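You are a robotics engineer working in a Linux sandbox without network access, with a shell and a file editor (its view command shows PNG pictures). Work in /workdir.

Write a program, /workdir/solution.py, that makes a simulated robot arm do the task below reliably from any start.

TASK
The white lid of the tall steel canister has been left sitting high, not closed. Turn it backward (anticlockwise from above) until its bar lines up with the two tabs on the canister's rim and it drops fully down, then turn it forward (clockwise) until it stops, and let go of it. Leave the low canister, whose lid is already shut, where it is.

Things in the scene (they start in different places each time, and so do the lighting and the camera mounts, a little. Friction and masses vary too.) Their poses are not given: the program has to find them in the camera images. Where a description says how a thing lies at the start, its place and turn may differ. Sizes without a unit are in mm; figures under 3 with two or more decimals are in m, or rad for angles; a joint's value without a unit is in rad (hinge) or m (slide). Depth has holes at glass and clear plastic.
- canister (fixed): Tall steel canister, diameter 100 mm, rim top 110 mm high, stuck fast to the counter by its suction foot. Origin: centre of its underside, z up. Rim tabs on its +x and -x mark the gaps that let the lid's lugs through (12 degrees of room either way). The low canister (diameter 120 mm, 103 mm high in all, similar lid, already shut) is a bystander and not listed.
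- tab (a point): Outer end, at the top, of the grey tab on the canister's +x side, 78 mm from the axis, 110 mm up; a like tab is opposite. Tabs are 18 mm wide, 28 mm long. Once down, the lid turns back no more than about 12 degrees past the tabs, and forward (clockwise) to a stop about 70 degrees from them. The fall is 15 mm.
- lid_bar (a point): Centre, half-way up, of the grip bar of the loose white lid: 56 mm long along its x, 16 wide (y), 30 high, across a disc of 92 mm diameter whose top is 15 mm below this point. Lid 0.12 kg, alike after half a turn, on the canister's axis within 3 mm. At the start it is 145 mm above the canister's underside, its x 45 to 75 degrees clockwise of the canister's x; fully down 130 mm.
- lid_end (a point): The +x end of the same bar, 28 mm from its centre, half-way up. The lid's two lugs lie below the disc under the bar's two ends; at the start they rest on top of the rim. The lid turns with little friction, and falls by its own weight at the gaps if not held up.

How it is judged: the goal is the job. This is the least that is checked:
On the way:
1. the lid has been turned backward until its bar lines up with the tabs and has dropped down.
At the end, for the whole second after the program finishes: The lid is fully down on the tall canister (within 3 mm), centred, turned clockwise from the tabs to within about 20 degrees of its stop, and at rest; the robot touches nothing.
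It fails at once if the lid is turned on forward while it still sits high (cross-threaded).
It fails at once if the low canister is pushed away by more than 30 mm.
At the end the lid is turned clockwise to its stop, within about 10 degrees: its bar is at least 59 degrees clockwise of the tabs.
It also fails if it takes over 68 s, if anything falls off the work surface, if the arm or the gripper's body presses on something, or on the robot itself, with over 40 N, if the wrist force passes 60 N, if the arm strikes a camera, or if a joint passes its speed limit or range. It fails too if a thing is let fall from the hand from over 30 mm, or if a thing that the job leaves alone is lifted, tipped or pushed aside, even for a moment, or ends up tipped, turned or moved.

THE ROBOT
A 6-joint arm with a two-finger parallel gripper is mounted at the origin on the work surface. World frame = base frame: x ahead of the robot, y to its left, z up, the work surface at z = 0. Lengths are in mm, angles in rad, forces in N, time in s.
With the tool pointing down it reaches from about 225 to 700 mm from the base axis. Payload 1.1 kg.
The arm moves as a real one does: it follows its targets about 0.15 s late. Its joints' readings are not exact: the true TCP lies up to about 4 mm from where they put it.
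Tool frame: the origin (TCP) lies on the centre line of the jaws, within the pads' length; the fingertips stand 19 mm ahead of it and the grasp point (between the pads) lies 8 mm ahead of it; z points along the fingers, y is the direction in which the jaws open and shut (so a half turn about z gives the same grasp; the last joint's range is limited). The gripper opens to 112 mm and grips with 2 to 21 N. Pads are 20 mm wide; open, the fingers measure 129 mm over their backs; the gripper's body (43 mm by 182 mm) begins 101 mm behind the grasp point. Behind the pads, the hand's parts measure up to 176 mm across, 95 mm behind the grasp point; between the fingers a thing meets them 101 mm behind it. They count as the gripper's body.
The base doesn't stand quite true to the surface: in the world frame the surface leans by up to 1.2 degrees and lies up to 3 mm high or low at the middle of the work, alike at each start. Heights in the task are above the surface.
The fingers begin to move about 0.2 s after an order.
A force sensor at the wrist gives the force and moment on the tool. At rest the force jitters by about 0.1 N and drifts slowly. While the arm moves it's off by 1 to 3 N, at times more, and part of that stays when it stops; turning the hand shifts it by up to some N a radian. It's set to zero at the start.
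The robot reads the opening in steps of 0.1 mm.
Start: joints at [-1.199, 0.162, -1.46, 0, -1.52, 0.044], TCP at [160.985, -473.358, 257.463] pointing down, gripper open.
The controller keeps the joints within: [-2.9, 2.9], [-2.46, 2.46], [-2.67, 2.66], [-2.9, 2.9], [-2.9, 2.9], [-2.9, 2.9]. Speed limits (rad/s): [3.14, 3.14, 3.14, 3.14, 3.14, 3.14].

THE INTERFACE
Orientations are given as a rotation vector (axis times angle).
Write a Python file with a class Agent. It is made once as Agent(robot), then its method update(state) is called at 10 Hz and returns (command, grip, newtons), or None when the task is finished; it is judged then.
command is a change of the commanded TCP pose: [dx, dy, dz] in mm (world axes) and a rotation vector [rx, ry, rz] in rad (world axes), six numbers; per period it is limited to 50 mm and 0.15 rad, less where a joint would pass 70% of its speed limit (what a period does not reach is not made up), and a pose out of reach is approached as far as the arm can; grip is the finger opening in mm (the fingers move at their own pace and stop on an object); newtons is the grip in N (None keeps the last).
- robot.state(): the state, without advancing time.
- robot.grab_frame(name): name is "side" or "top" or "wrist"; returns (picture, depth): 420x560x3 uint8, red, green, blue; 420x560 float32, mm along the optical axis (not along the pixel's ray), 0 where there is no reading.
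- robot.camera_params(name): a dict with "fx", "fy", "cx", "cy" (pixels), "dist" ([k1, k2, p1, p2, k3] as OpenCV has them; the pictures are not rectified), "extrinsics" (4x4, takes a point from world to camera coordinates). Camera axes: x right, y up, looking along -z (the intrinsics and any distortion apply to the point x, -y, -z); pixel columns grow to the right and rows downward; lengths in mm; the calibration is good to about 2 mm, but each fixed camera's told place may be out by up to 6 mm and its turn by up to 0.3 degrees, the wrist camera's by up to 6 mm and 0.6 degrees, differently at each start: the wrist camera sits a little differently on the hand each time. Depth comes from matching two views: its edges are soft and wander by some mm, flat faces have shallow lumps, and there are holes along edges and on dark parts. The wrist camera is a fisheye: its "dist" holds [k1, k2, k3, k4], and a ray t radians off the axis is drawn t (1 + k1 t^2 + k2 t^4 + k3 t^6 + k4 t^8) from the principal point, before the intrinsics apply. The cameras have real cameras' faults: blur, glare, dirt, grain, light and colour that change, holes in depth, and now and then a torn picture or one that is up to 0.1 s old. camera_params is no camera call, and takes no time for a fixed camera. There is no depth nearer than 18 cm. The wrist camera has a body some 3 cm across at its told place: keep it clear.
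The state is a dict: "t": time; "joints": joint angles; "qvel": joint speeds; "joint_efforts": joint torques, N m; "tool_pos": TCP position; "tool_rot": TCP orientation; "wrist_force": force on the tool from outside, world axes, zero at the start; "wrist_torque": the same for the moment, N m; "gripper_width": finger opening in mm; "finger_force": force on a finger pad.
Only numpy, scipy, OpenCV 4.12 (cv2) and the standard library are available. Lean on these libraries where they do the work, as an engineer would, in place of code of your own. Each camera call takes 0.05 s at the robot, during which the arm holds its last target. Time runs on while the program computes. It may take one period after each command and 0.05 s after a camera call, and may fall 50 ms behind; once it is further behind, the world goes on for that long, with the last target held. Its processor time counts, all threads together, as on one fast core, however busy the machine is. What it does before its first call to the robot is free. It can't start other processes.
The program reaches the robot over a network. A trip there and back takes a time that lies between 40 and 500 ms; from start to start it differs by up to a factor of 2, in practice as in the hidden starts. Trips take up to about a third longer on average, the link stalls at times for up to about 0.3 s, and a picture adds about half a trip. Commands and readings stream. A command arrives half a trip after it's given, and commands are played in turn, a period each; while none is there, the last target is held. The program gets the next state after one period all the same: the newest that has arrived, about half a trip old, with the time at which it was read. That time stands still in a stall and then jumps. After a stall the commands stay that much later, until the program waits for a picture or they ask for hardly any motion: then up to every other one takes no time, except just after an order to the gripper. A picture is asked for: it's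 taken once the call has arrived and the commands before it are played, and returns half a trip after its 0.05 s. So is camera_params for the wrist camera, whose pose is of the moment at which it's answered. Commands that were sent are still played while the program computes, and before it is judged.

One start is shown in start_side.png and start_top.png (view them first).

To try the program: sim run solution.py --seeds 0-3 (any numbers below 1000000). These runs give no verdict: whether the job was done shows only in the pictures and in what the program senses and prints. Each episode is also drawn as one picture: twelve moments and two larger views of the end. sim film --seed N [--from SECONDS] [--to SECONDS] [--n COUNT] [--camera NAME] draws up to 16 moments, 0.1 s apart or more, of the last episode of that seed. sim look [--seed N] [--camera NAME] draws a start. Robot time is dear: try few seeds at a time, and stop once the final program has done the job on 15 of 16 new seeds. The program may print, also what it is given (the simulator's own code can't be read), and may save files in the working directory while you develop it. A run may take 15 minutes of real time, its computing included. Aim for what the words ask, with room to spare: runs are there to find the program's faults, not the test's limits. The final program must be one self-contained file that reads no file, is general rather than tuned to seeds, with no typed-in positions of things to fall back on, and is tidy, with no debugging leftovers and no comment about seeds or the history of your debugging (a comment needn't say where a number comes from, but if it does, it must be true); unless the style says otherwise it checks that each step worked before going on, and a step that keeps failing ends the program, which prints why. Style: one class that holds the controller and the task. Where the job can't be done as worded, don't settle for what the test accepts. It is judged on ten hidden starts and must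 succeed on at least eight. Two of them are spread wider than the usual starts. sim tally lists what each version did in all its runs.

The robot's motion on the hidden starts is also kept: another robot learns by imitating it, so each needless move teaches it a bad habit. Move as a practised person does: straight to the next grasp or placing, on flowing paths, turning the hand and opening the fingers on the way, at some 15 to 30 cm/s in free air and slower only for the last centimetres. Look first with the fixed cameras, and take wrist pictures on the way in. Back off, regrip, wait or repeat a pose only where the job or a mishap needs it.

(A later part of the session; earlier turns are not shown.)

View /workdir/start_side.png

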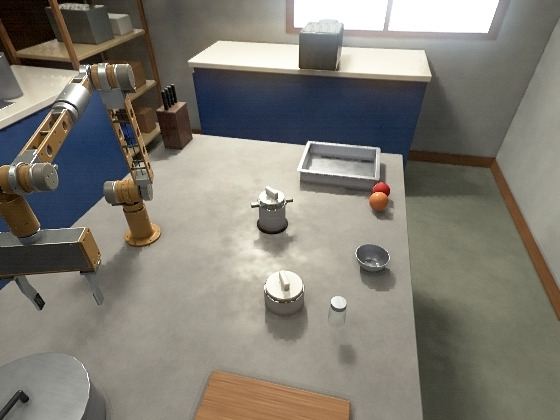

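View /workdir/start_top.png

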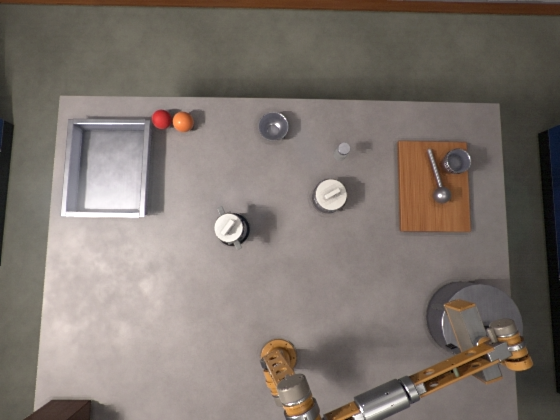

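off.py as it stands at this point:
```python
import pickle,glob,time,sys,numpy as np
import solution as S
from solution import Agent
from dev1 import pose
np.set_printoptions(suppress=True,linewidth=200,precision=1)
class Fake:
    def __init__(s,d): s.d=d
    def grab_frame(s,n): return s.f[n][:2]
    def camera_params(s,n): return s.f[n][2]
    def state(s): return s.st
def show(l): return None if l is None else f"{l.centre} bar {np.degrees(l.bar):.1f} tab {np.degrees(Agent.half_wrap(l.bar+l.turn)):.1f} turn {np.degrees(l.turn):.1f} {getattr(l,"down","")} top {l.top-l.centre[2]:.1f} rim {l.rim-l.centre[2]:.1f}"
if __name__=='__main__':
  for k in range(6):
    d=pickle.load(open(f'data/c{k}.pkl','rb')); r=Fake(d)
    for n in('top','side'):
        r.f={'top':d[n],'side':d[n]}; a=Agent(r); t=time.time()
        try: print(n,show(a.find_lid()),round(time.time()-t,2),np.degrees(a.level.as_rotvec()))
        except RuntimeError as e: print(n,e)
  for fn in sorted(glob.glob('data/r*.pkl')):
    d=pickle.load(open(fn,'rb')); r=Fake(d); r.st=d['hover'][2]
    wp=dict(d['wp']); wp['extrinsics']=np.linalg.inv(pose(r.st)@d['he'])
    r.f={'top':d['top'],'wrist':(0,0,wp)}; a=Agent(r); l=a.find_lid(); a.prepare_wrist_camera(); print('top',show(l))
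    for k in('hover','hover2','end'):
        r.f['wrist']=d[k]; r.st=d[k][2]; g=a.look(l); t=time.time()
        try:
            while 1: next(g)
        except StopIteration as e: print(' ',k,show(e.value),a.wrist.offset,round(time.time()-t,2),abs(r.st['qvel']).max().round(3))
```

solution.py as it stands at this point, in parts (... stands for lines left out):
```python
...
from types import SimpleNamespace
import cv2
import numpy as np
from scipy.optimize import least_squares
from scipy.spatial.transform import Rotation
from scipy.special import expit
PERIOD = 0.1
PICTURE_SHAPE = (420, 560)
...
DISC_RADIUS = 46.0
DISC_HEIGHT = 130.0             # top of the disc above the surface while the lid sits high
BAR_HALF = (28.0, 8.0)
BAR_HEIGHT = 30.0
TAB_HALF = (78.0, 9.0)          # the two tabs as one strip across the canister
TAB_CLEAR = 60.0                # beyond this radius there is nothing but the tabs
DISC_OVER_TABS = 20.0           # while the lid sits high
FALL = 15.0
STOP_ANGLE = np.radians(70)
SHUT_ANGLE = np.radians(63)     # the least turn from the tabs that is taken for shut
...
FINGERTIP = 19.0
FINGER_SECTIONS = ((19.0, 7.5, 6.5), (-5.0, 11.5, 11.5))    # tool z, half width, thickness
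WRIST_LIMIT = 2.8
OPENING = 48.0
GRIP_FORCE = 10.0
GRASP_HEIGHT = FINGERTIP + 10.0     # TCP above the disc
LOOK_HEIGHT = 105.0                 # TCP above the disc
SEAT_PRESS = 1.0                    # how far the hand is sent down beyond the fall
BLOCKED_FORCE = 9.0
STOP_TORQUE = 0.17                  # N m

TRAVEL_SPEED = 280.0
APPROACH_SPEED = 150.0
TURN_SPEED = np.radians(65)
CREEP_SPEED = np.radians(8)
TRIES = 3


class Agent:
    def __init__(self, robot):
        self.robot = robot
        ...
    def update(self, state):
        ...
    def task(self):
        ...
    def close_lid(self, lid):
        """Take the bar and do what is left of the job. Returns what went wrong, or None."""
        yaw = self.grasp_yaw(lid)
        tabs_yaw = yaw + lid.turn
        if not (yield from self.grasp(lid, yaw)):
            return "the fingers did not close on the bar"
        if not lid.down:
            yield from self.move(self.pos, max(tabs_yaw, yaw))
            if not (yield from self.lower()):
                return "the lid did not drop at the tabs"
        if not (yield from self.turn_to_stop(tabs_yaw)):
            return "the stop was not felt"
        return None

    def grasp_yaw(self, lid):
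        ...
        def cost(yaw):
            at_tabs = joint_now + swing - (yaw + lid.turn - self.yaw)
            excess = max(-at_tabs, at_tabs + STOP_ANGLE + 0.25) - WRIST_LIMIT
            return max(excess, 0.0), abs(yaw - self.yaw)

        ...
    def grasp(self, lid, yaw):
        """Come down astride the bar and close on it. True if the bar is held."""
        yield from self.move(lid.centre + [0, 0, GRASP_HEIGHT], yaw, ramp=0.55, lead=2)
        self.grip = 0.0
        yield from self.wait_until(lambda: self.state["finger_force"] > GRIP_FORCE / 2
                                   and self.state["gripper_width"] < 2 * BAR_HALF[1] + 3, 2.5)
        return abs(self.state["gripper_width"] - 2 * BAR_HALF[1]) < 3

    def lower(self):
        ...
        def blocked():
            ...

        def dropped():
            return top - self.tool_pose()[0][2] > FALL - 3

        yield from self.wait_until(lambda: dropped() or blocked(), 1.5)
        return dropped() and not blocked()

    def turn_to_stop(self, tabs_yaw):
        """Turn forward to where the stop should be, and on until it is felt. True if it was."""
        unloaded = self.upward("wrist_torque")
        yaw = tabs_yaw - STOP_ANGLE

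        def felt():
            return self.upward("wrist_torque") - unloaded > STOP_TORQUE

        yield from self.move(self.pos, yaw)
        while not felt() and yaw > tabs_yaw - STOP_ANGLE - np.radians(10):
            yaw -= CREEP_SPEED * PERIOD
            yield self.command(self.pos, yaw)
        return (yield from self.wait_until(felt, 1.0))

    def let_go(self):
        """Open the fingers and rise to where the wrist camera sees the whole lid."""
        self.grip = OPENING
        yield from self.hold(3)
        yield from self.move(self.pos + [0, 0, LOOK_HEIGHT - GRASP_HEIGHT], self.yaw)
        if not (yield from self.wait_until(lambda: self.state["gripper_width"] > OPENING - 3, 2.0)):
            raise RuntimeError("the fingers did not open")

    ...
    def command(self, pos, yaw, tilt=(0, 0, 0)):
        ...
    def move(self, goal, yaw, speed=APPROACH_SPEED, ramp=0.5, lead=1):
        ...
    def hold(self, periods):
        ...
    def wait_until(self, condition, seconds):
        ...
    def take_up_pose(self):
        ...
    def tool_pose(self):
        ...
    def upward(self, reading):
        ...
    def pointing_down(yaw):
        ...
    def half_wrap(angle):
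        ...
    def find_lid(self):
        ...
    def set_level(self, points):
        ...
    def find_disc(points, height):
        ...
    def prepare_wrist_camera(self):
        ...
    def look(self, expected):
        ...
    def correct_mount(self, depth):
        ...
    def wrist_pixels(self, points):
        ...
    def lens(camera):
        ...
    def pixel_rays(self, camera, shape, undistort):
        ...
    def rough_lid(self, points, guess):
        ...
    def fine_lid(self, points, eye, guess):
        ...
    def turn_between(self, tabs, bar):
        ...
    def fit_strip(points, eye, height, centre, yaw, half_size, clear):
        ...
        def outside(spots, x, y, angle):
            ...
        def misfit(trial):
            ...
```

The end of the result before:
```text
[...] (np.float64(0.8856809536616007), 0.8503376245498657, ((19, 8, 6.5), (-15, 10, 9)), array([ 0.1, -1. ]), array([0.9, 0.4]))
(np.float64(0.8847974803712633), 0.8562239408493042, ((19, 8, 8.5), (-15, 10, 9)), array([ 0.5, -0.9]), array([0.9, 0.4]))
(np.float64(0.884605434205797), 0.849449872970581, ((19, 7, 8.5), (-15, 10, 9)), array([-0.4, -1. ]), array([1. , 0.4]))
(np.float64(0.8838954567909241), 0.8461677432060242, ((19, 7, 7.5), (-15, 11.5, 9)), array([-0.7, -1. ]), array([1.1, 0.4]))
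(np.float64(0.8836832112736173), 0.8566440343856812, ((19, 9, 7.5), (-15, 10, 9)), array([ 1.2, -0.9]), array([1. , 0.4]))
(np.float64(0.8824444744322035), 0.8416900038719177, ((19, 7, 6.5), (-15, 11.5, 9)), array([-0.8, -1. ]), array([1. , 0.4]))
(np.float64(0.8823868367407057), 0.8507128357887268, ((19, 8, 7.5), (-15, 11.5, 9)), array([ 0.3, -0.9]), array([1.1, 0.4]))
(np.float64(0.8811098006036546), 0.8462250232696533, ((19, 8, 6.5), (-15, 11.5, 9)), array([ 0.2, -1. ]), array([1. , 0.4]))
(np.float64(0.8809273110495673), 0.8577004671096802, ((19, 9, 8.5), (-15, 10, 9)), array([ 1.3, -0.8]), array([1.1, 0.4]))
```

```bash
cd /workdir; sed -i 's/^FINGER_SECTIONS = .*/FINGER_SECTIONS = ((19.0, 8.0, 7.5), (-15.0, 10.0, 9.0))    # tool z, half width, thickness/' solution.py
cat > mkdev.sh <<'X'
cat solution.py > dev.py
cat >> dev.py <<'E'

import pickle, time
Base = Agent
class Spy:
    def __init__(s, r): s.r=r; s.pics=[]; s.par={}
    def state(s): return s.r.state()
    def camera_params(s,n):
        p=s.r.camera_params(n); s.par[n]=(p,s.r.state()); return p
    def grab_frame(s,n):
        f=s.r.grab_frame(n); s.pics.append((n,f,s.r.state())); return f
class Agent(Base):
    def __init__(s, r):
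        super().__init__(Spy(r)); s.log=[]; s.lids=[]
    def fine_lid(s,*a):
        l=super().fine_lid(*a); s.lids.append(l)
        if l: print(l.centre.round(1), s.wrist.offset.round(1), round(s.state['t'],1))
        return l
    def update(s, st):
        c=super().update(st)
        g=s.steps; names=[]
        while g is not None and g.gi_frame is not None: names.append(g.gi_code.co_name); g=g.gi_yieldfrom
        s.log.append(('/'.join(names[-2:]),st,s.pos,s.yaw,s.grip))
        if c is None:
            fn=f"data/d{int(time.time()*1000)%10**9}.pkl"; print(fn)
            pickle.dump(dict(log=s.log,pics=s.robot.pics,par=s.robot.par,level=s.level.as_rotvec(),lids=s.lids),open(fn,'wb'))
        return c
E
X
cat > lg.py <<'E'
import pickle,sys,numpy as np
from scipy.spatial.transform import Rotation as R
np.set_printoptions(suppress=True,linewidth=200,precision=1,floatmode='fixed')
for fn in sys.argv[2:]:
    d=pickle.load(open(fn,'rb')); L=R.from_rotvec(d['level']).inv(); l=d['lids'][0]; print(fn)
    on=False
    for i,(ph,st,p,y,g) in enumerate(d['log']):
        on|=ph.startswith('grasp/wait')
        if not on or i%int(sys.argv[1]): continue
        Q=L*R.from_rotvec(st['tool_rot']); w=lambda a:np.degrees((a-l.bar-l.turn+np.pi/2+.3)%np.pi-np.pi/2-.3)
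        print(f"{ph:24s}{st['t']:.2f} z {p[2]-l.centre[2]:.1f}",L.apply(st['tool_pos'])-l.centre,f"yaw {w(y):.1f} {w(Q.as_euler('ZYX')[0]):.1f} F",Q.inv().apply(st['wrist_force']),'Mz',round(L.apply(st['wrist_torque'])[2]*1000),round(st['gripper_width'],1))
E
sh mkdev.sh; sim run dev.py --seeds 1,3,4,5 || sim run dev.py --seeds 3-6
```

```text
seed 1: ran (16.36 s, 0.07 s of it while the program computed)
  peaks (forces smoothed over 0.04 s; joint_speed as a share of its limit): {'wrist_N': 7.27, 'joint_speed': 0.36}
  printed:
    [ 612.  -113.5  138.8] [2.6 4.  0. ] 5.1
    Lid high, 65.3 degrees clockwise of the tabs.
    [ 612.5 -114.4  124.2] [2.1 4.  0. ] 14.8
    Lid down, 65.3 degrees clockwise of the tabs.
    The lid is shut.
    data/d214091287.pkl
seed 3: ran (14.59 s, 0.06 s of it while the program computed)
  peaks (forces smoothed over 0.04 s; joint_speed as a share of its limit): {'wrist_N': 4.82, 'joint_speed': 0.36}
  printed:
    [ 565.1 -147.3  138.7] [0. 0. 0.] 4.4
    Lid high, 62.8 degrees clockwise of the tabs.
    [ 566.3 -148.5  124. ] [-1.1 -0.   0. ] 13.1
    Lid down, 67.3 degrees clockwise of the tabs.
    The lid is shut.
    data/d214089816.pkl
seed 4: ran (15.8 s, 0.06 s of it while the program computed)
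  peaks (forces smoothed over 0.04 s; joint_speed as a share of its limit): {'wrist_N': 5.04, 'joint_speed': 0.35}
  printed:
    [590.1 160.  134.4] [-2.6 -0.6  0. ] 5.4
    Lid high, 62.6 degrees clockwise of the tabs.
    [589.5 160.  119.7] [-2.1 -0.1  0. ] 14.3
    Lid down, 67.6 degrees clockwise of the tabs.
    The lid is shut.
    data/d214090239.pkl
seed 5: ran (15.61 s, 0.06 s of it while the program computed)
  peaks (forces smoothed over 0.04 s; joint_speed as a share of its limit): {'wrist_N': 5.99, 'joint_speed': 0.36}
  printed:
    [ 554.4 -233.8  133.2] [-6.8 -2.1  0. ] 4.6
    Lid high, 61.9 degrees clockwise of the tabs.
    [ 557.2 -235.3  118.9] [-7.3 -2.2  0. ] 14.1
    Lid down, 63.2 degrees clockwise of the tabs.
    The lid is shut.
    data/d214090461.pkl
seed 1 drawn, picture: /workdir/pics/film_13_1.png
seed 3 drawn, picture: /workdir/pics/film_13_3.png
seed 4 drawn, picture: /workdir/pics/film_13_4.png
seed 5 drawn, picture: /workdir/pics/film_13_5.png
4 run
```

```bash
cd /workdir; python3 lg.py 1 data/d214090461.pkl;  python3 lg.py 2 data/d214091287.pkl data/d214089816.pkl
cat > pv.py <<'E'
import pickle,sys,numpy as np,cv2
rows=[]
for fn in sys.argv[1:]:
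    d=pickle.load(open(fn,'rb')); r=[]
    w=[p for p in d['pics'] if p[0]=='wrist']
    for n,(im,dep),st in (w[0],w[-1]):
        h=cv2.applyColorMap(np.clip((dep-170)/160*255,0,255).astype(np.uint8),cv2.COLORMAP_TURBO); h[dep==0]=0
        r+=[cv2.resize(x[100:330,120:400],None,fx=1.6,fy=1.6) for x in(im[...,::-1],h)]
    rows.append(np.hstack(r))
cv2.imwrite('pics/v.png',np.vstack(rows))
E
python3 pv.py data/d2140{91287,89816,90239,90461}.pkl
```

View /workdir/pics/v.png

```text
data/d214090461.pkl
data/d214091287.pkl
data/d214089816.pkl
```

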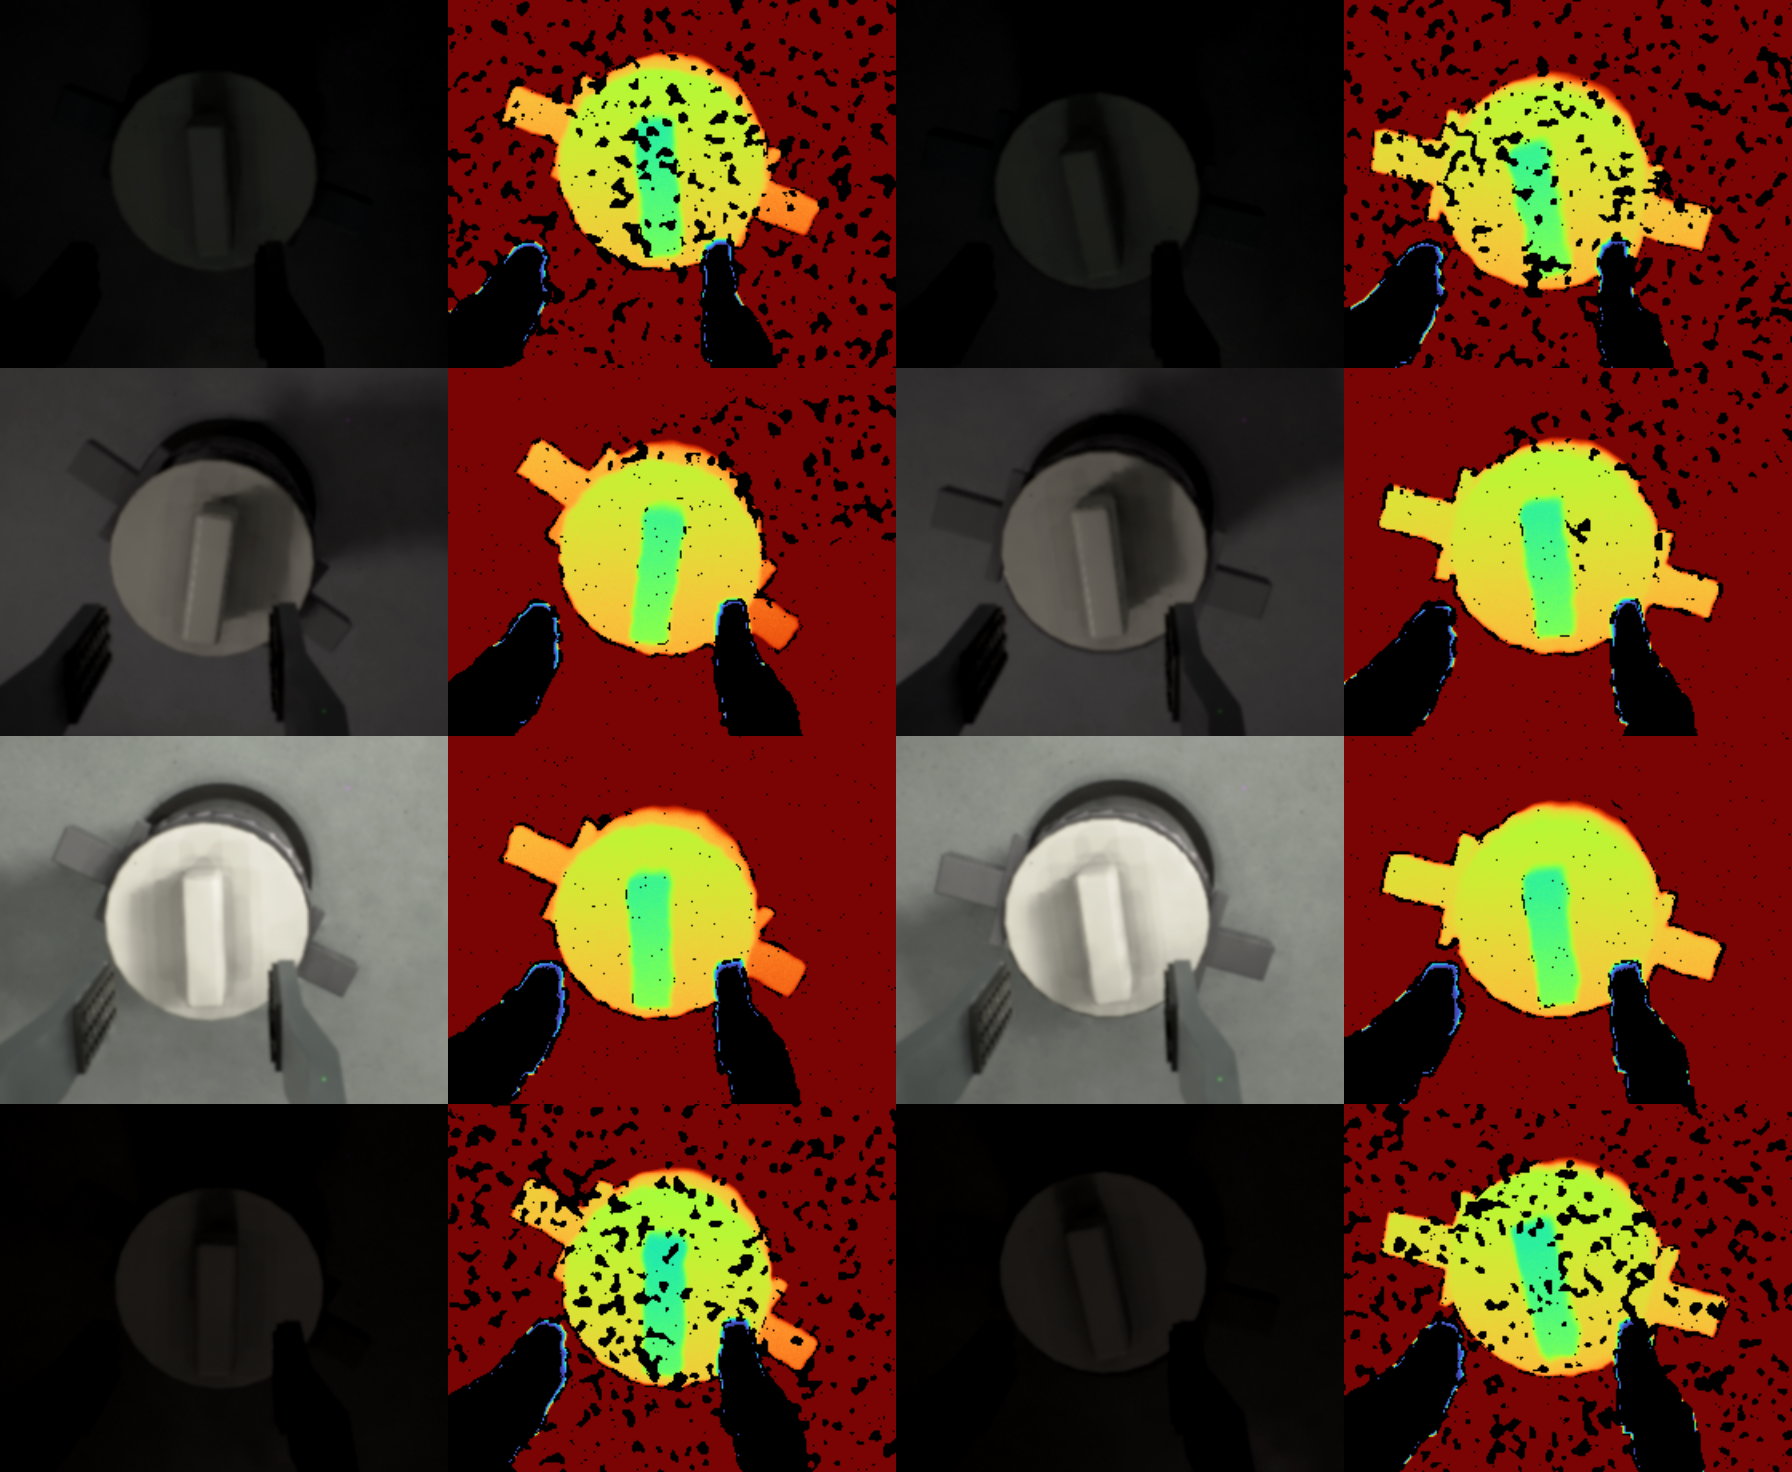

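```bash
cd /workdir; python3 -c "
import pickle
d=pickle.load(open('data/d214090461.pkl','rb')); import itertools
print([(k,len(list(g))) for k,g in itertools.groupby(x[0] for x in d['log'])])"
sed -i "s/on|=ph.startswith('grasp\/wait')/on|=g==0/" lg.py; python3 lg.py 1 data/d214090461.pkl;  python3 lg.py 2 data/d214091287.pkl data/d214089816.pkl
```

```text
[('task/move', 25), ('look/hold', 2), ('grasp/move', 11), ('wait_until/hold', 11), ('close_lid/move', 15), ('lower/move', 8), ('wait_until/hold', 5), ('turn_to_stop/move', 16), ('close_lid/turn_to_stop', 6), ('let_go/hold', 3), ('let_go/move', 10), ('look/hold', 2), ('', 1)]
data/d214090461.pkl
wait_until/hold         5.75 z 29.0 [ 1.4 -1.1 70.5] yaw -61.9 -61.2 F [-0.6 -1.0 -0.3] Mz -15 48.0
wait_until/hold         5.85 z 29.0 [ 0.4 -0.5 60.1] yaw -61.9 -61.5 F [ 0.6 -1.0 -1.4] Mz -13 48.0
wait_until/hold         5.92 z 29.0 [-0.2 -0.2 52.3] yaw -61.9 -61.6 F [ 0.3 -0.1 -0.2] Mz 1 48.0
wait_until/hold         6.03 z 29.0 [-0.4  0.0 42.5] yaw -61.9 -61.8 F [ 0.3 -0.5  0.6] Mz -7 48.0
wait_until/hold         6.10 z 29.0 [-0.4  0.0 38.1] yaw -61.9 -61.8 F [-0.0 -0.5 -0.0] Mz -18 48.0
wait_until/hold         6.20 z 29.0 [-0.2 -0.1 33.4] yaw -61.9 -61.9 F [ 0.3 -0.2  0.1] Mz -11 48.0
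wait_until/hold         6.34 z 29.0 [-0.2 -0.1 29.9] yaw -61.9 -61.9 F [ 0.2 -0.6  0.1] Mz -7 48.0
wait_until/hold         6.42 z 29.0 [-0.1 -0.1 29.4] yaw -61.9 -61.9 F [ 0.1 -0.7  0.1] Mz -11 48.0
wait_until/hold         6.53 z 29.0 [-0.0 -0.2 29.2] yaw -61.9 -61.9 F [-0.0 -0.7 -0.1] Mz -15 45.8
wait_until/hold         6.63 z 29.0 [-0.0 -0.2 29.1] yaw -61.9 -61.9 F [-0.0 -0.7 -0.1] Mz -13 33.4
wait_until/hold         6.73 z 29.0 [-0.1 -0.2 29.1] yaw -61.9 -61.9 F [ 0.1 -0.7 -0.1] Mz -32 20.3
close_lid/move          6.83 z 29.0 [ 0.3 -0.2 29.1] yaw -61.7 -61.8 F [ 0.2 -0.8 -0.4] Mz -15 16.0
close_lid/move          6.90 z 29.0 [ 0.2 -0.2 29.1] yaw -60.4 -61.8 F [ 0.1 -0.6  0.1] Mz -11 16.0
close_lid/move          7.00 z 29.0 [ 0.2 -0.2 29.1] yaw -57.3 -61.8 F [ 0.0 -0.8 -0.1] Mz -25 16.0
close_lid/move          7.15 z 29.0 [ 0.3 -0.2 29.1] yaw -52.4 -61.8 F [ 0.1 -0.7 -0.1] Mz -4 16.0
close_lid/move          7.17 z 29.0 [ 0.2 -0.2 29.1] yaw -46.4 -61.8 F [ 0.1 -0.5 -0.2] Mz -14 16.0
close_lid/move          7.27 z 29.0 [ 0.2 -0.2 29.1] yaw -40.2 -61.8 F [ 0.3 -0.9 -0.1] Mz -15 16.0
close_lid/move          7.44 z 29.0 [ 0.2 -0.2 29.1] yaw -34.0 -61.8 F [ 0.2 -0.6 -0.3] Mz -12 16.0
close_lid/move          7.53 z 29.0 [ 0.2 -0.2 29.1] yaw -27.8 -61.8 F [ 0.2 -0.6 -0.4] Mz -20 16.0
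close_lid/move          7.62 z 29.0 [ 0.2 -0.2 29.1] yaw -21.7 -61.4 F [ 0.3 -0.5 -0.1] Mz -25 16.0
close_lid/move          7.68 z 29.0 [ 0.1 -0.2 29.0] yaw -15.5 -60.6 F [ 0.0 -0.2 -0.1] Mz -35 16.0
close_lid/move          7.78 z 29.0 [-0.1 -0.1 29.0] yaw -9.4 -58.1 F [ 0.2 -0.4 -0.6] Mz -36 16.0
close_lid/move          7.86 z 29.0 [-0.1 -0.1 29.1] yaw -4.5 -55.1 F [ 0.4 -0.2 -0.2] Mz -27 16.0
close_lid/move          7.96 z 29.0 [-0.1 -0.1 29.0] yaw -1.4 -50.0 F [ 0.1  0.0 -0.1] Mz -22 16.0
close_lid/move          8.12 z 29.0 [-0.1 -0.1 29.0] yaw -0.2 -40.6 F [ 0.8  0.6 -0.1] Mz 16 16.0
close_lid/move          8.19 z 29.0 [-0.1 -0.1 29.0] yaw 0.0 -36.0 F [ 0.2  0.5 -0.1] Mz 3 16.0
lower/move              8.32 z 28.8 [-0.1 -0.1 29.0] yaw 0.0 -28.3 F [ 0.1  1.0 -0.6] Mz 16 16.0
lower/move              8.42 z 27.6 [-0.1 -0.1 29.0] yaw 0.0 -22.1 F [-0.2  1.3  0.2] Mz 9 16.0
lower/move              8.54 z 24.8 [ 0.4 -0.1 28.9] yaw 0.0 -14.5 F [-0.5  0.6 -0.4] Mz 53 16.0
lower/move              8.63 z 21.0 [ 0.5 -0.3 28.7] yaw 0.0 -9.3 F [-0.8  1.2  0.4] Mz 64 16.0
lower/move              8.73 z 17.2 [ 0.1 -0.1 27.7] yaw 0.0 -4.5 F [0.1 1.9 1.3] Mz 113 16.0
lower/move              8.80 z 14.4 [-0.3 -0.0 27.6] yaw 0.0 -2.4 F [-0.7  1.8  0.9] Mz 91 16.0
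lower/move              8.90 z 13.2 [-0.8  0.2 27.6] yaw 0.0 -0.7 F [-0.8  2.4  0.8] Mz 92 16.0
lower/move              9.03 z 13.0 [-0.7  0.1 27.6] yaw 0.0 -0.0 F [-1.0  2.4  0.9] Mz 82 16.0
wait_until/hold         9.14 z 13.0 [-0.5  0.0 27.6] yaw 0.0 0.1 F [-0.9  2.5  0.7] Mz 89 16.0
wait_until/hold         9.25 z 13.0 [-0.1 -0.1 26.5] yaw 0.0 0.1 F [-1.0  2.4  0.6] Mz 79 16.0
wait_until/hold         9.28 z 13.0 [-0.0 -0.1 25.7] yaw 0.0 0.1 F [-1.1  2.5  0.7] Mz 77 16.0
wait_until/hold         9.43 z 13.0 [-0.2 -0.1 20.8] yaw 0.0 0.1 F [-1.3  2.2  1.1] Mz 89 16.0
wait_until/hold         9.53 z 13.0 [-0.2 -0.1 17.2] yaw 0.0 0.0 F [-1.0  2.6  1.2] Mz 83 16.0
turn_to_stop/move       9.63 z 13.0 [-0.3 -0.2 14.5] yaw -0.2 0.0 F [-0.9  2.3  0.8] Mz 82 16.0
turn_to_stop/move       9.74 z 13.0 [ 0.1 -0.4 14.1] yaw -1.5 -0.4 F [-0.9  2.1 -0.6] Mz 104 16.0
turn_to_stop/move       9.84 z 13.0 [ 0.1 -0.4 14.1] yaw -4.6 -0.3 F [-1.6  1.9 -1.5] Mz 33 16.0
turn_to_stop/move       9.91 z 13.0 [ 0.1 -0.4 14.1] yaw -9.7 -0.2 F [-1.6  1.7 -1.8] Mz 44 16.0
turn_to_stop/move       10.01 z 13.0 [ 0.1 -0.4 14.0] yaw -15.9 -0.2 F [-1.7  1.9 -2.3] Mz 35 16.0
turn_to_stop/move       10.08 z 13.0 [ 0.1 -0.4 14.0] yaw -22.3 -0.1 F [-1.7  2.1 -2.5] Mz 36 16.0
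turn_to_stop/move       10.18 z 13.0 [ 0.1 -0.4 14.0] yaw -28.6 -0.1 F [-1.6  1.8 -2.8] Mz 29 16.0
turn_to_stop/move       10.22 z 13.0 [ 0.1 -0.4 14.0] yaw -35.0 -0.1 F [-1.8  2.0 -2.9] Mz 27 16.0
turn_to_stop/move       10.32 z 13.0 [ 0.1 -0.4 14.0] yaw -41.4 -0.1 F [-1.7  1.9 -3.1] Mz 13 16.0
turn_to_stop/move       10.53 z 13.0 [ 0.6 -0.9 14.0] yaw -47.7 -2.0 F [-0.6  2.4 -3.8] Mz 131 16.0
turn_to_stop/move       10.63 z 13.0 [ 0.6 -1.5 14.0] yaw -54.1 -5.5 F [-0.2  2.1 -3.9] Mz 126 16.0
turn_to_stop/move       10.68 z 13.0 [ 0.6 -1.9 14.0] yaw -60.3 -7.1 F [-0.4  2.3 -3.9] Mz 113 16.0
turn_to_stop/move       10.78 z 13.0 [ 0.4 -3.0 14.1] yaw -65.4 -12.2 F [ 0.5  1.8 -3.8] Mz 118 16.0
turn_to_stop/move       10.91 z 13.0 [ 0.0 -3.7 14.0] yaw -68.5 -20.1 F [-0.1  2.4 -3.7] Mz 98 16.0
turn_to_stop/move       11.05 z 13.0 [-0.3 -3.6 14.0] yaw -69.8 -29.0 F [ 0.6  0.9 -4.1] Mz 97 16.0
turn_to_stop/move       11.15 z 13.0 [ 0.0 -3.4 14.0] yaw -70.0 -35.4 F [ 0.9  0.2 -3.7] Mz 82 16.0
close_lid/turn_to_stop  11.19 z 13.0 [-0.1 -3.4 14.0] yaw -70.8 -38.0 F [ 0.9  0.6 -3.5] Mz 68 16.0
close_lid/turn_to_stop  11.29 z 13.0 [ 0.0 -3.3 14.1] yaw -71.6 -44.4 F [-0.9 -0.5 -3.5] Mz 92 16.0
close_lid/turn_to_stop  11.44 z 13.0 [-0.2 -3.1 14.1] yaw -72.4 -53.9 F [ 0.3 -0.7 -4.0] Mz 91 16.0
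close_lid/turn_to_stop  11.53 z 13.0 [ 0.2 -3.0 14.1] yaw -73.2 -58.7 F [ 0.8 -0.2 -3.2] Mz 48 16.0
close_lid/turn_to_stop  11.62 z 13.0 [-0.1 -3.0 14.0] yaw -74.0 -63.7 F [ 0.0 -1.9 -4.9] Mz 61 16.0
close_lid/turn_to_stop  11.72 z 13.0 [ 0.9 -3.0 14.1] yaw -74.8 -66.9 F [ 0.8 -1.0 -4.0] Mz 150 16.0
let_go/hold             11.85 z 13.0 [ 1.0 -2.8 14.0] yaw -74.8 -68.8 F [ 1.0 -0.9 -3.9] Mz 283 16.3
let_go/hold             11.94 z 13.0 [ 1.0 -2.7 13.9] yaw -74.8 -69.6 F [ 1.0 -1.0 -3.6] Mz 314 16.6
let_go/hold             12.00 z 13.0 [ 1.0 -2.6 13.9] yaw -74.8 -70.2 F [ 0.8 -1.4 -3.8] Mz 295 16.7
let_go/move             12.10 z 13.4 [ 1.0 -2.5 13.9] yaw -74.8 -71.1 F [ 1.5 -2.3 -3.9] Mz 343 16.8
let_go/move             12.22 z 16.5 [ 1.0 -2.3 13.9] yaw -74.8 -72.2 F [ 1.7 -3.4 -4.2] Mz 328 17.3
let_go/move             12.32 z 24.1 [ 0.9 -2.2 13.8] yaw -74.8 -73.1 F [ 1.7 -3.3 -3.9] Mz 309 17.6
let_go/move             12.44 z 36.2 [ 0.9 -2.0 13.9] yaw -74.8 -74.0 F [ 2.8 -4.1 -3.7] Mz 341 17.9
let_go/move             12.54 z 51.0 [ 0.9 -1.9 13.8] yaw -74.8 -74.6 F [ 3.1 -4.7 -3.5] Mz 320 18.0
let_go/move             12.64 z 65.8 [-0.4  0.4 13.1] yaw -74.8 -75.3 F [ 2.3 -1.8 -1.1] Mz -35 20.2
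let_go/move             12.74 z 77.9 [-3.9  5.5  9.2] yaw -74.8 -75.1 F [ 1.1 -0.2  0.1] Mz -30 31.5
let_go/move             12.80 z 85.5 [-2.7  6.0  9.2] yaw -74.8 -75.1 F [-1.4 -1.1 -1.3] Mz -60 39.0
let_go/move             12.90 z 88.6 [-2.7  4.8  9.1] yaw -74.8 -74.6 F [-0.4 -0.1 -0.1] Mz -21 46.8
let_go/move             13.04 z 89.0 [-1.3  3.9 11.6] yaw -74.8 -74.6 F [-0.3 -1.1  0.6] Mz -33 48.0
look/hold               13.15 z 89.0 [-0.2  2.1 20.5] yaw -74.8 -74.7 F [-0.7 -0.8  1.0] Mz -14 48.0
look/hold               13.23 z 89.0 [ 0.0  1.2 31.4] yaw -74.8 -74.7 F [-0.3 -0.8  1.0] Mz -35 48.0
                        13.33 z 88.7 [ 0.4  0.3 46.7] yaw -74.8 -74.8 F [-0.9 -1.3  0.2] Mz -23 48.0
data/d214091287.pkl
wait_until/hold         6.25 z 29.0 [-1.4  4.0 76.2] yaw -65.3 -66.7 F [-0.1 -4.3 -0.9] Mz 54 48.0
wait_until/hold         6.45 z 29.0 [-0.2  0.5 50.7] yaw -65.3 -65.7 F [ 0.7 -3.8  0.6] Mz 59 48.0
wait_until/hold         6.66 z 29.0 [ 0.3 -0.4 33.5] yaw -65.3 -65.3 F [ 0.2 -3.5  0.3] Mz 54 48.0
wait_until/hold         6.83 z 29.0 [ 0.5 -0.5 29.6] yaw -65.3 -65.3 F [ 0.2 -3.8  0.3] Mz 53 48.0
wait_until/hold         7.05 z 29.0 [ 0.6 -0.5 29.3] yaw -65.3 -65.3 F [ 0.4 -3.8  0.0] Mz 66 38.7
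wait_until/hold         7.20 z 29.0 [ 0.5 -0.5 29.2] yaw -65.3 -65.3 F [ 0.3 -3.8 -0.1] Mz 56 19.2
close_lid/move          7.44 z 29.0 [ 0.7 -0.5 29.2] yaw -63.8 -65.3 F [ 0.2 -3.7 -0.7] Mz 68 16.0
close_lid/move          7.65 z 29.0 [ 0.7 -0.5 29.2] yaw -55.3 -65.3 F [ 0.3 -3.8 -0.9] Mz 60 16.0
close_lid/move          7.85 z 29.0 [ 0.7 -0.5 29.2] yaw -42.4 -65.3 F [ 0.2 -3.9 -1.1] Mz 75 16.0
close_lid/move          8.05 z 29.0 [ 0.6 -0.5 29.2] yaw -29.4 -64.9 F [-0.0 -4.0 -1.1] Mz 40 16.0
close_lid/move          8.22 z 29.0 [ 0.4 -0.4 29.2] yaw -16.3 -61.5 F [ 0.3 -4.5 -0.7] Mz 47 16.0
close_lid/move          8.42 z 29.0 [ 0.1 -0.5 29.2] yaw -4.8 -51.7 F [ 1.0 -4.8 -2.1] Mz 58 16.0
close_lid/move          8.62 z 29.0 [-0.0 -0.6 29.2] yaw -0.2 -38.5 F [ 1.9 -6.1 -1.1] Mz 64 16.0
lower/move              8.85 z 28.8 [-0.1 -0.6 29.2] yaw 0.0 -23.9 F [ 2.9 -5.5 -1.8] Mz 104 16.0
lower/move              9.03 z 24.8 [ 0.3 -0.9 28.8] yaw 0.0 -13.1 F [ 3.1 -5.7 -0.2] Mz 105 16.0
lower/move              9.23 z 17.2 [ 0.4 -0.8 27.0] yaw 0.0 -3.5 F [ 4.7 -6.4  0.6] Mz 135 16.0
lower/move              9.44 z 13.2 [ 0.2 -0.6 26.9] yaw 0.0 -0.2 F [ 4.8 -6.8  0.8] Mz 110 16.0
wait_until/hold         9.62 z 13.0 [-0.0 -0.7 26.9] yaw 0.0 0.0 F [ 4.8 -6.3  0.7] Mz 127 16.0
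wait_until/hold         9.83 z 13.0 [ 0.8 -0.7 24.8] yaw 0.0 0.0 F [ 4.9 -6.4  0.6] Mz 116 16.0
wait_until/hold         10.02 z 13.0 [ 0.5 -0.8 18.2] yaw 0.0 -0.0 F [ 5.0 -6.7  1.2] Mz 119 16.0
turn_to_stop/move       10.25 z 13.0 [ 0.3 -0.9 14.5] yaw -1.5 -0.1 F [ 4.9 -6.4 -0.9] Mz 139 16.0
turn_to_stop/move       10.45 z 13.0 [ 0.3 -0.9 14.5] yaw -9.7 -0.1 F [ 5.1 -6.7 -1.9] Mz 123 16.0
turn_to_stop/move       10.64 z 13.0 [ 0.5 -0.8 14.4] yaw -22.3 -0.3 F [ 4.8 -6.7 -2.6] Mz 120 16.0
turn_to_stop/move       10.82 z 13.0 [ 0.5 -0.7 14.2] yaw -35.0 -0.2 F [ 4.6 -7.2 -3.6] Mz 89 16.0
turn_to_stop/move       11.05 z 13.0 [ 1.6 -0.8 14.1] yaw -47.7 -2.3 F [ 4.4 -6.7 -4.4] Mz 158 16.0
turn_to_stop/move       11.18 z 13.0 [ 2.1 -1.0 14.1] yaw -60.3 -7.4 F [ 4.1 -6.2 -4.5] Mz 170 16.0
turn_to_stop/move       11.43 z 13.0 [ 2.9 -1.4 14.1] yaw -68.5 -21.5 F [ 3.3 -5.7 -3.5] Mz 169 16.0
turn_to_stop/move       11.62 z 13.0 [ 3.0 -1.9 14.1] yaw -70.0 -34.2 F [ 2.2 -5.0 -4.1] Mz 157 16.0
close_lid/turn_to_stop  11.82 z 13.0 [ 3.1 -1.7 14.1] yaw -71.6 -46.3 F [ 2.0 -5.3 -4.5] Mz 138 16.0
close_lid/turn_to_stop  12.02 z 13.0 [ 3.3 -1.6 14.1] yaw -73.2 -58.2 F [ 2.5 -4.3 -4.2] Mz 135 16.0
close_lid/turn_to_stop  12.26 z 13.0 [ 3.6 -1.1 14.2] yaw -74.8 -67.4 F [ 1.0 -4.5 -4.9] Mz 167 16.0
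let_go/hold             12.43 z 13.0 [ 3.6 -0.8 14.1] yaw -75.6 -69.4 F [ 3.0 -3.9 -3.8] Mz 349 16.3
let_go/hold             12.64 z 13.0 [ 2.9 -0.4 14.0] yaw -75.6 -71.3 F [ 3.6 -5.4 -4.2] Mz 345 16.7
let_go/move             12.82 z 16.5 [ 2.3 -0.0 14.0] yaw -75.6 -72.7 F [ 4.0 -5.9 -4.6] Mz 373 17.1
let_go/move             13.01 z 36.2 [ 2.0  0.2 14.0] yaw -75.6 -74.3 F [ 3.9 -5.8 -5.6] Mz 345 17.6
let_go/move             13.18 z 65.8 [ 1.9  0.2 14.0] yaw -75.6 -75.3 F [ 3.5 -6.1 -5.5] Mz 398 17.9
let_go/move             13.46 z 85.5 [-2.9  0.2  8.0] yaw -75.6 -75.9 F [ 0.8 -3.0  0.2] Mz 39 43.2
let_go/move             13.65 z 89.0 [-3.0  0.1 11.6] yaw -75.6 -75.7 F [ 0.3 -3.1  0.8] Mz 58 48.0
look/hold               13.78 z 89.0 [-0.6 -0.1 22.8] yaw -75.6 -75.7 F [ 0.5 -2.8  0.4] Mz 51 48.0
data/d214089816.pkl
wait_until/hold         5.50 z 29.0 [ 1.7 -0.2 63.4] yaw -62.8 -60.8 F [-0.2  0.4  0.5] Mz 6 48.0
wait_until/hold         5.72 z 29.0 [ 0.8 -0.2 39.0] yaw -62.8 -62.5 F [-1.0 -0.0 -0.5] Mz -12 48.0
wait_until/hold         5.89 z 29.0 [ 0.7 -0.2 30.6] yaw -62.8 -62.8 F [-0.7  0.1  0.4] Mz -7 48.0
wait_until/hold         6.08 z 29.0 [ 0.9 -0.3 29.3] yaw -62.8 -62.8 F [-0.3  0.2  0.1] Mz 6 48.0
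wait_until/hold         6.28 z 29.0 [ 0.9 -0.3 29.2] yaw -62.8 -62.8 F [-0.4 -0.0  0.2] Mz 8 26.9
close_lid/move          6.49 z 29.0 [ 1.2 -0.3 29.2] yaw -61.3 -62.7 F [-0.4 -0.1 -0.2] Mz 6 16.0
close_lid/move          6.70 z 29.0 [ 1.2 -0.3 29.2] yaw -53.2 -62.7 F [-0.5 -0.0 -0.5] Mz 4 16.0
close_lid/move          6.83 z 29.0 [ 1.2 -0.3 29.2] yaw -40.8 -62.7 F [-0.5 -0.0 -0.3] Mz -3 16.0
close_lid/move          7.08 z 29.0 [ 1.1 -0.3 29.2] yaw -28.2 -61.7 F [-0.1  0.1 -0.9] Mz -36 16.0
close_lid/move          7.31 z 29.0 [ 0.5 -0.3 29.2] yaw -15.7 -53.5 F [-0.5  0.8 -0.3] Mz -22 16.0
close_lid/move          7.43 z 29.0 [ 0.5 -0.4 29.1] yaw -4.6 -46.4 F [-0.6  0.1 -0.2] Mz -43 16.0
close_lid/move          7.68 z 29.0 [ 0.6 -0.6 29.1] yaw -0.2 -31.7 F [-1.6  0.8 -0.8] Mz -34 16.0
lower/move              7.89 z 28.8 [ 1.1 -0.7 29.1] yaw 0.0 -18.9 F [-1.6  0.7 -2.0] Mz -22 16.0
lower/move              8.09 z 24.8 [ 0.5 -2.6 28.6] yaw 0.0 -7.8 F [-1.4 -0.7 -0.2] Mz -23 16.0
lower/move              8.31 z 17.2 [ 0.0 -0.5 26.9] yaw 0.0 -0.9 F [-1.9 -0.4  1.6] Mz 5 16.0
lower/move              8.48 z 13.2 [-0.3 -1.1 26.9] yaw 0.0 -0.1 F [-1.8 -0.1  1.8] Mz -4 16.0
wait_until/hold         8.70 z 13.0 [ 0.6 -0.3 25.7] yaw 0.0 0.0 F [-1.8 -0.3  1.6] Mz -1 16.0
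wait_until/hold         8.86 z 13.0 [ 0.7 -0.2 20.4] yaw 0.0 0.0 F [-1.9 -0.2  2.0] Mz 8 16.0
turn_to_stop/move       9.08 z 13.0 [ 0.6 -0.2 14.2] yaw -1.5 0.0 F [-2.1 -1.0  0.3] Mz 4 16.0
turn_to_stop/move       9.28 z 13.0 [ 1.3 -0.4 14.1] yaw -9.7 -0.3 F [-2.2 -0.5 -0.1] Mz -4 16.0
turn_to_stop/move       9.47 z 13.0 [ 1.3 -0.4 14.1] yaw -22.3 -0.2 F [-2.2 -0.5 -1.2] Mz -14 16.0
turn_to_stop/move       9.68 z 13.0 [ 1.4 -0.5 14.1] yaw -35.0 -0.7 F [-2.0 -0.3 -2.2] Mz 37 16.0
turn_to_stop/move       9.89 z 13.0 [ 1.4 -0.6 14.1] yaw -47.7 -7.5 F [-1.3  0.1 -2.2] Mz 36 16.0
turn_to_stop/move       10.03 z 13.0 [ 1.5 -0.8 14.1] yaw -60.3 -14.9 F [-1.7 -0.5 -1.9] Mz 33 16.0
turn_to_stop/move       10.28 z 13.0 [ 1.5 -1.4 14.1] yaw -68.5 -31.1 F [-0.3  1.2 -2.9] Mz 34 16.0
turn_to_stop/move       10.43 z 13.0 [ 1.3 -2.3 14.1] yaw -70.0 -40.7 F [-1.1  1.2 -2.0] Mz 33 16.0
close_lid/turn_to_stop  10.71 z 13.0 [ 1.2 -2.8 14.1] yaw -71.6 -58.0 F [ 0.4 -0.4 -2.3] Mz 52 16.0
close_lid/turn_to_stop  10.92 z 13.0 [ 2.4 -2.4 14.2] yaw -73.2 -66.9 F [ 0.8  0.3 -3.2] Mz 80 16.0
let_go/hold             11.08 z 13.0 [ 2.6 -2.1 14.1] yaw -73.2 -69.2 F [ 0.5  0.0 -2.6] Mz 306 16.3
let_go/move             11.30 z 13.4 [ 2.5 -1.9 14.0] yaw -73.2 -71.0 F [ 1.8 -0.6 -2.3] Mz 319 16.7
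let_go/move             11.51 z 24.1 [ 2.4 -1.7 14.0] yaw -73.2 -72.7 F [ 2.4 -1.8 -2.5] Mz 333 17.1
let_go/move             11.69 z 51.0 [-1.3  1.3 11.3] yaw -73.2 -74.0 F [-0.8 -0.6  0.8] Mz -32 22.8
let_go/move             11.90 z 77.9 [-1.0  1.7  9.9] yaw -73.2 -73.4 F [ 0.1 -0.0  0.2] Mz 5 46.1
let_go/move             12.12 z 88.6 [-1.5  1.7 17.5] yaw -73.2 -73.2 F [-0.4 -0.3  0.3] Mz 15 48.0
look/hold               12.28 z 89.0 [ 0.8  0.7 37.8] yaw -73.2 -73.2 F [-0.3  0.3 -0.3] Mz 0 48.0
                        12.50 z 88.7 [ 1.4  0.1 70.4] yaw -73.2 -73.2 F [ 0.3 -0.4 -0.1] Mz -6 48.0
```

```bash
cd /workdir; python3 - <<'E'
s=open('solution.py').read()
a=s.index("    def turn_to_stop"); b=s.index("    def let_go")
s=s[:a]+'''    def turn_to_stop(self, tabs_yaw, unloaded):
        """Turn forward to where the stop should be, and on until it is felt. True if it was."""
        stop_yaw = tabs_yaw - STOP_ANGLE

        def felt():
            return self.upward("wrist_torque") - unloaded > STOP_TORQUE

        def arrived():
            return (self.tool_pose()[1] * self.rot.inv()).as_rotvec()[2] < np.radians(0.3)

        yield from self.move(self.pos, stop_yaw)
        yield from self.wait_until(lambda: felt() or arrived(), 2.0)
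        while not felt() and self.yaw > stop_yaw - CREEP_ANGLE:
            yield self.command(self.pos, self.yaw - CREEP_SPEED * PERIOD)
        return (yield from self.wait_until(felt, 1.0))

'''+s[b:]
s=s.replace('''            return "the fingers did not close on the bar"
''','''            return "the fingers did not close on the bar"
        unloaded = self.upward("wrist_torque")      # it shifts with yaw, and the stop is near this yaw
''').replace("self.turn_to_stop(tabs_yaw))","self.turn_to_stop(tabs_yaw, unloaded))")
s=s.replace("STOP_TORQUE = 0.17 ","STOP_TORQUE = 0.18 ").replace("SEAT_PRESS = 1.0","SEAT_PRESS = 0.3")
s=s.replace("CREEP_SPEED = np.radians(8)","CREEP_SPEED = np.radians(6)\nCREEP_ANGLE = np.radians(10)").replace("STOP_ANGLE + 0.25","STOP_ANGLE + CREEP_ANGLE")
s=s.replace('''        yield from self.move(lid.centre + [0, 0, GRASP_HEIGHT], yaw, ramp=0.55, lead=2)
        self.grip = 0.0
''','''        goal = lid.centre + [0, 0, GRASP_HEIGHT]
        for order in self.move(goal, yaw, ramp=0.55, lead=2):
            yield order
            if self.pos[2] < goal[2] + 6:           # the fingers start late
                self.grip = 0.0
''')
open('solution.py','w').write(s)
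E
cat > rgb.py <<'E'
from off import *
import cv2
from scipy.spatial.transform import Rotation as R
def setup(d):
    r=Fake(d); p,r.st=d['par']['wrist']; r.f={'wrist':(0,0,p)}; a=Agent(r); a.prepare_wrist_camera(); a.level=R.from_rotvec(d['level']); return a,r
if __name__=='__main__':
  for fn in sys.argv[1:]:
    d=pickle.load(open(fn,'rb')); a,r=setup(d); out=[]
    for (n,(im,dep),st),l in zip([p for p in d['pics'] if p[0]=='wrist'],d['lids']):
        r.st=st; a.take_up_pose(); a.correct_mount(dep)
        yy,xx=np.mgrid[-14:14:.4,-20:20:.4]; w=(xx+1j*yy)*np.exp(1j*l.bar)+complex(*l.centre[:2])
        P=np.stack([w.real,w.imag,0*xx+l.top],-1).reshape(-1,3)
        uv=a.wrist_pixels(a.rot.inv().apply(P-a.pos)-a.wrist.offset).reshape(*xx.shape,2).astype(np.float32)
        g=cv2.GaussianBlur(cv2.remap(im.astype(np.float32).mean(2),uv,None,1),(0,0),1)
        A=np.arange(-8,8,.2); sc=[]
        for t in A:
            M=cv2.getRotationMatrix2D((50,35),t,1); q=cv2.warpAffine(g,M,g.shape[::-1],borderMode=cv2.BORDER_REPLICATE)[8:-8].mean(1); sc.append((np.diff(q)**2).sum())
        out.append(f"depth {np.degrees(l.turn):.1f} rgb {np.degrees(l.turn)-A[np.argmax(sc)]:.1f}")
    print(fn,out,(d['lids'][-1].centre-d['lids'][0].centre))
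E
python3 rgb.py data/d2140{91287,89816,90239,90461}.pkl; sh mkdev.sh; sim run dev.py --seeds 5-8
```

```text
data/d214091287.pkl ['depth 65.3 rgb 65.3', 'depth 65.3 rgb 65.3'] [  0.5  -0.9 -14.6]
data/d214089816.pkl ['depth 62.8 rgb 62.8', 'depth 67.3 rgb 67.3'] [  1.1  -1.2 -14.7]
data/d214090239.pkl ['depth 62.6 rgb 62.6', 'depth 67.6 rgb 67.6'] [ -0.6  -0.  -14.7]
data/d214090461.pkl ['depth 61.9 rgb 61.9', 'depth 63.2 rgb 63.2'] [  2.8  -1.5 -14.3]
seed 5: ran (26.74 s, 0.06 s of it while the program computed)
  peaks (forces smoothed over 0.04 s; joint_speed as a share of its limit): {'wrist_N': 5.79, 'joint_speed': 0.36}
  printed:
    [ 554.4 -233.8  133.2] [-6.8 -2.1  0. ] 4.6
    Lid high, 61.9 degrees clockwise of the tabs.
    [ 552.7 -232.8  118.6] [-7.3 -1.7  0. ] 14.0
    Lid down, 62.8 degrees clockwise of the tabs.
    Not shut yet: the lid is not down and at its stop.
    [ 551.6 -234.   118.6] [-6.3 -2.1  0. ] 19.6
    Lid down, 60.8 degrees clockwise of the tabs.
    Not shut yet: the lid is not down and at its stop.
    [ 551.7 -233.7  118.6] [-6.8 -2.1  0. ] 25.2
    Lid down, 60.7 degrees clockwise of the tabs.
    Not shut yet: the lid is not down and at its stop.
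    Gave up: after 3 tries, the lid is not down and at its stop.
    data/d214203549.pkl
seed 6: ran (16.52 s, 0.06 s of it while the program computed)
  peaks (forces smoothed over 0.04 s; joint_speed as a share of its limit): {'wrist_N': 3.47, 'joint_speed': 0.36}
  printed:
    [597.7 154.1 141.2] [ 0.5 -2.5  0. ] 5.6
    Lid high, 75.1 degrees clockwise of the tabs.
    [597.4 154.4 126.7] [ 1.1 -2.5  0. ] 15.0
    Lid down, 67.6 degrees clockwise of the tabs.
    The lid is shut.
    data/d214194437.pkl
seed 7: ran (15.08 s, 0.06 s of it while the program computed)
  peaks (forces smoothed over 0.04 s; joint_speed as a share of its limit): {'wrist_N': 5.0, 'joint_speed': 0.38}
  printed:
    [493.1 -31.3 136.1] [0.5 1.5 0. ] 4.7
    Lid high, 67.7 degrees clockwise of the tabs.
    [492.8 -31.4 121.5] [-0.   1.5  0. ] 13.6
    Lid down, 67.3 degrees clockwise of the tabs.
    The lid is shut.
    data/d214192895.pkl
seed 8: ran (27.47 s, 0.05 s of it while the program computed)
  peaks (forces smoothed over 0.04 s; joint_speed as a share of its limit): {'wrist_N': 7.48, 'joint_speed': 0.35}
  printed:
    [479.6 224.5 138.7] [1.1 2.  0. ] 5.7
    Lid high, 68.5 degrees clockwise of the tabs.
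    [476.3 223.7 123.9] [1.1 2.  0. ] 15.2
    Lid down, 62.1 degrees clockwise of the tabs.
    Not shut yet: the lid is not down and at its stop.
    [475.3 222.9 123.8] [1.1 2.  0. ] 20.5
    Lid down, 60.5 degrees clockwise of the tabs.
    Not shut yet: the lid is not down and at its stop.
    [475.9 222.3 123.9] [1.6 2.  0. ] 25.9
    Lid down, 60.5 degrees clockwise of the tabs.
    Not shut yet: the lid is not down and at its stop.
    Gave up: after 3 tries, the lid is not down and at its stop.
    data/d214204443.pkl
seed 5 drawn, picture: /workdir/pics/film_17_5.png
seed 6 drawn, picture: /workdir/pics/film_17_6.png
seed 7 drawn, picture: /workdir/pics/film_17_7.png
seed 8 drawn, picture: /workdir/pics/film_17_8.png
4 run
```

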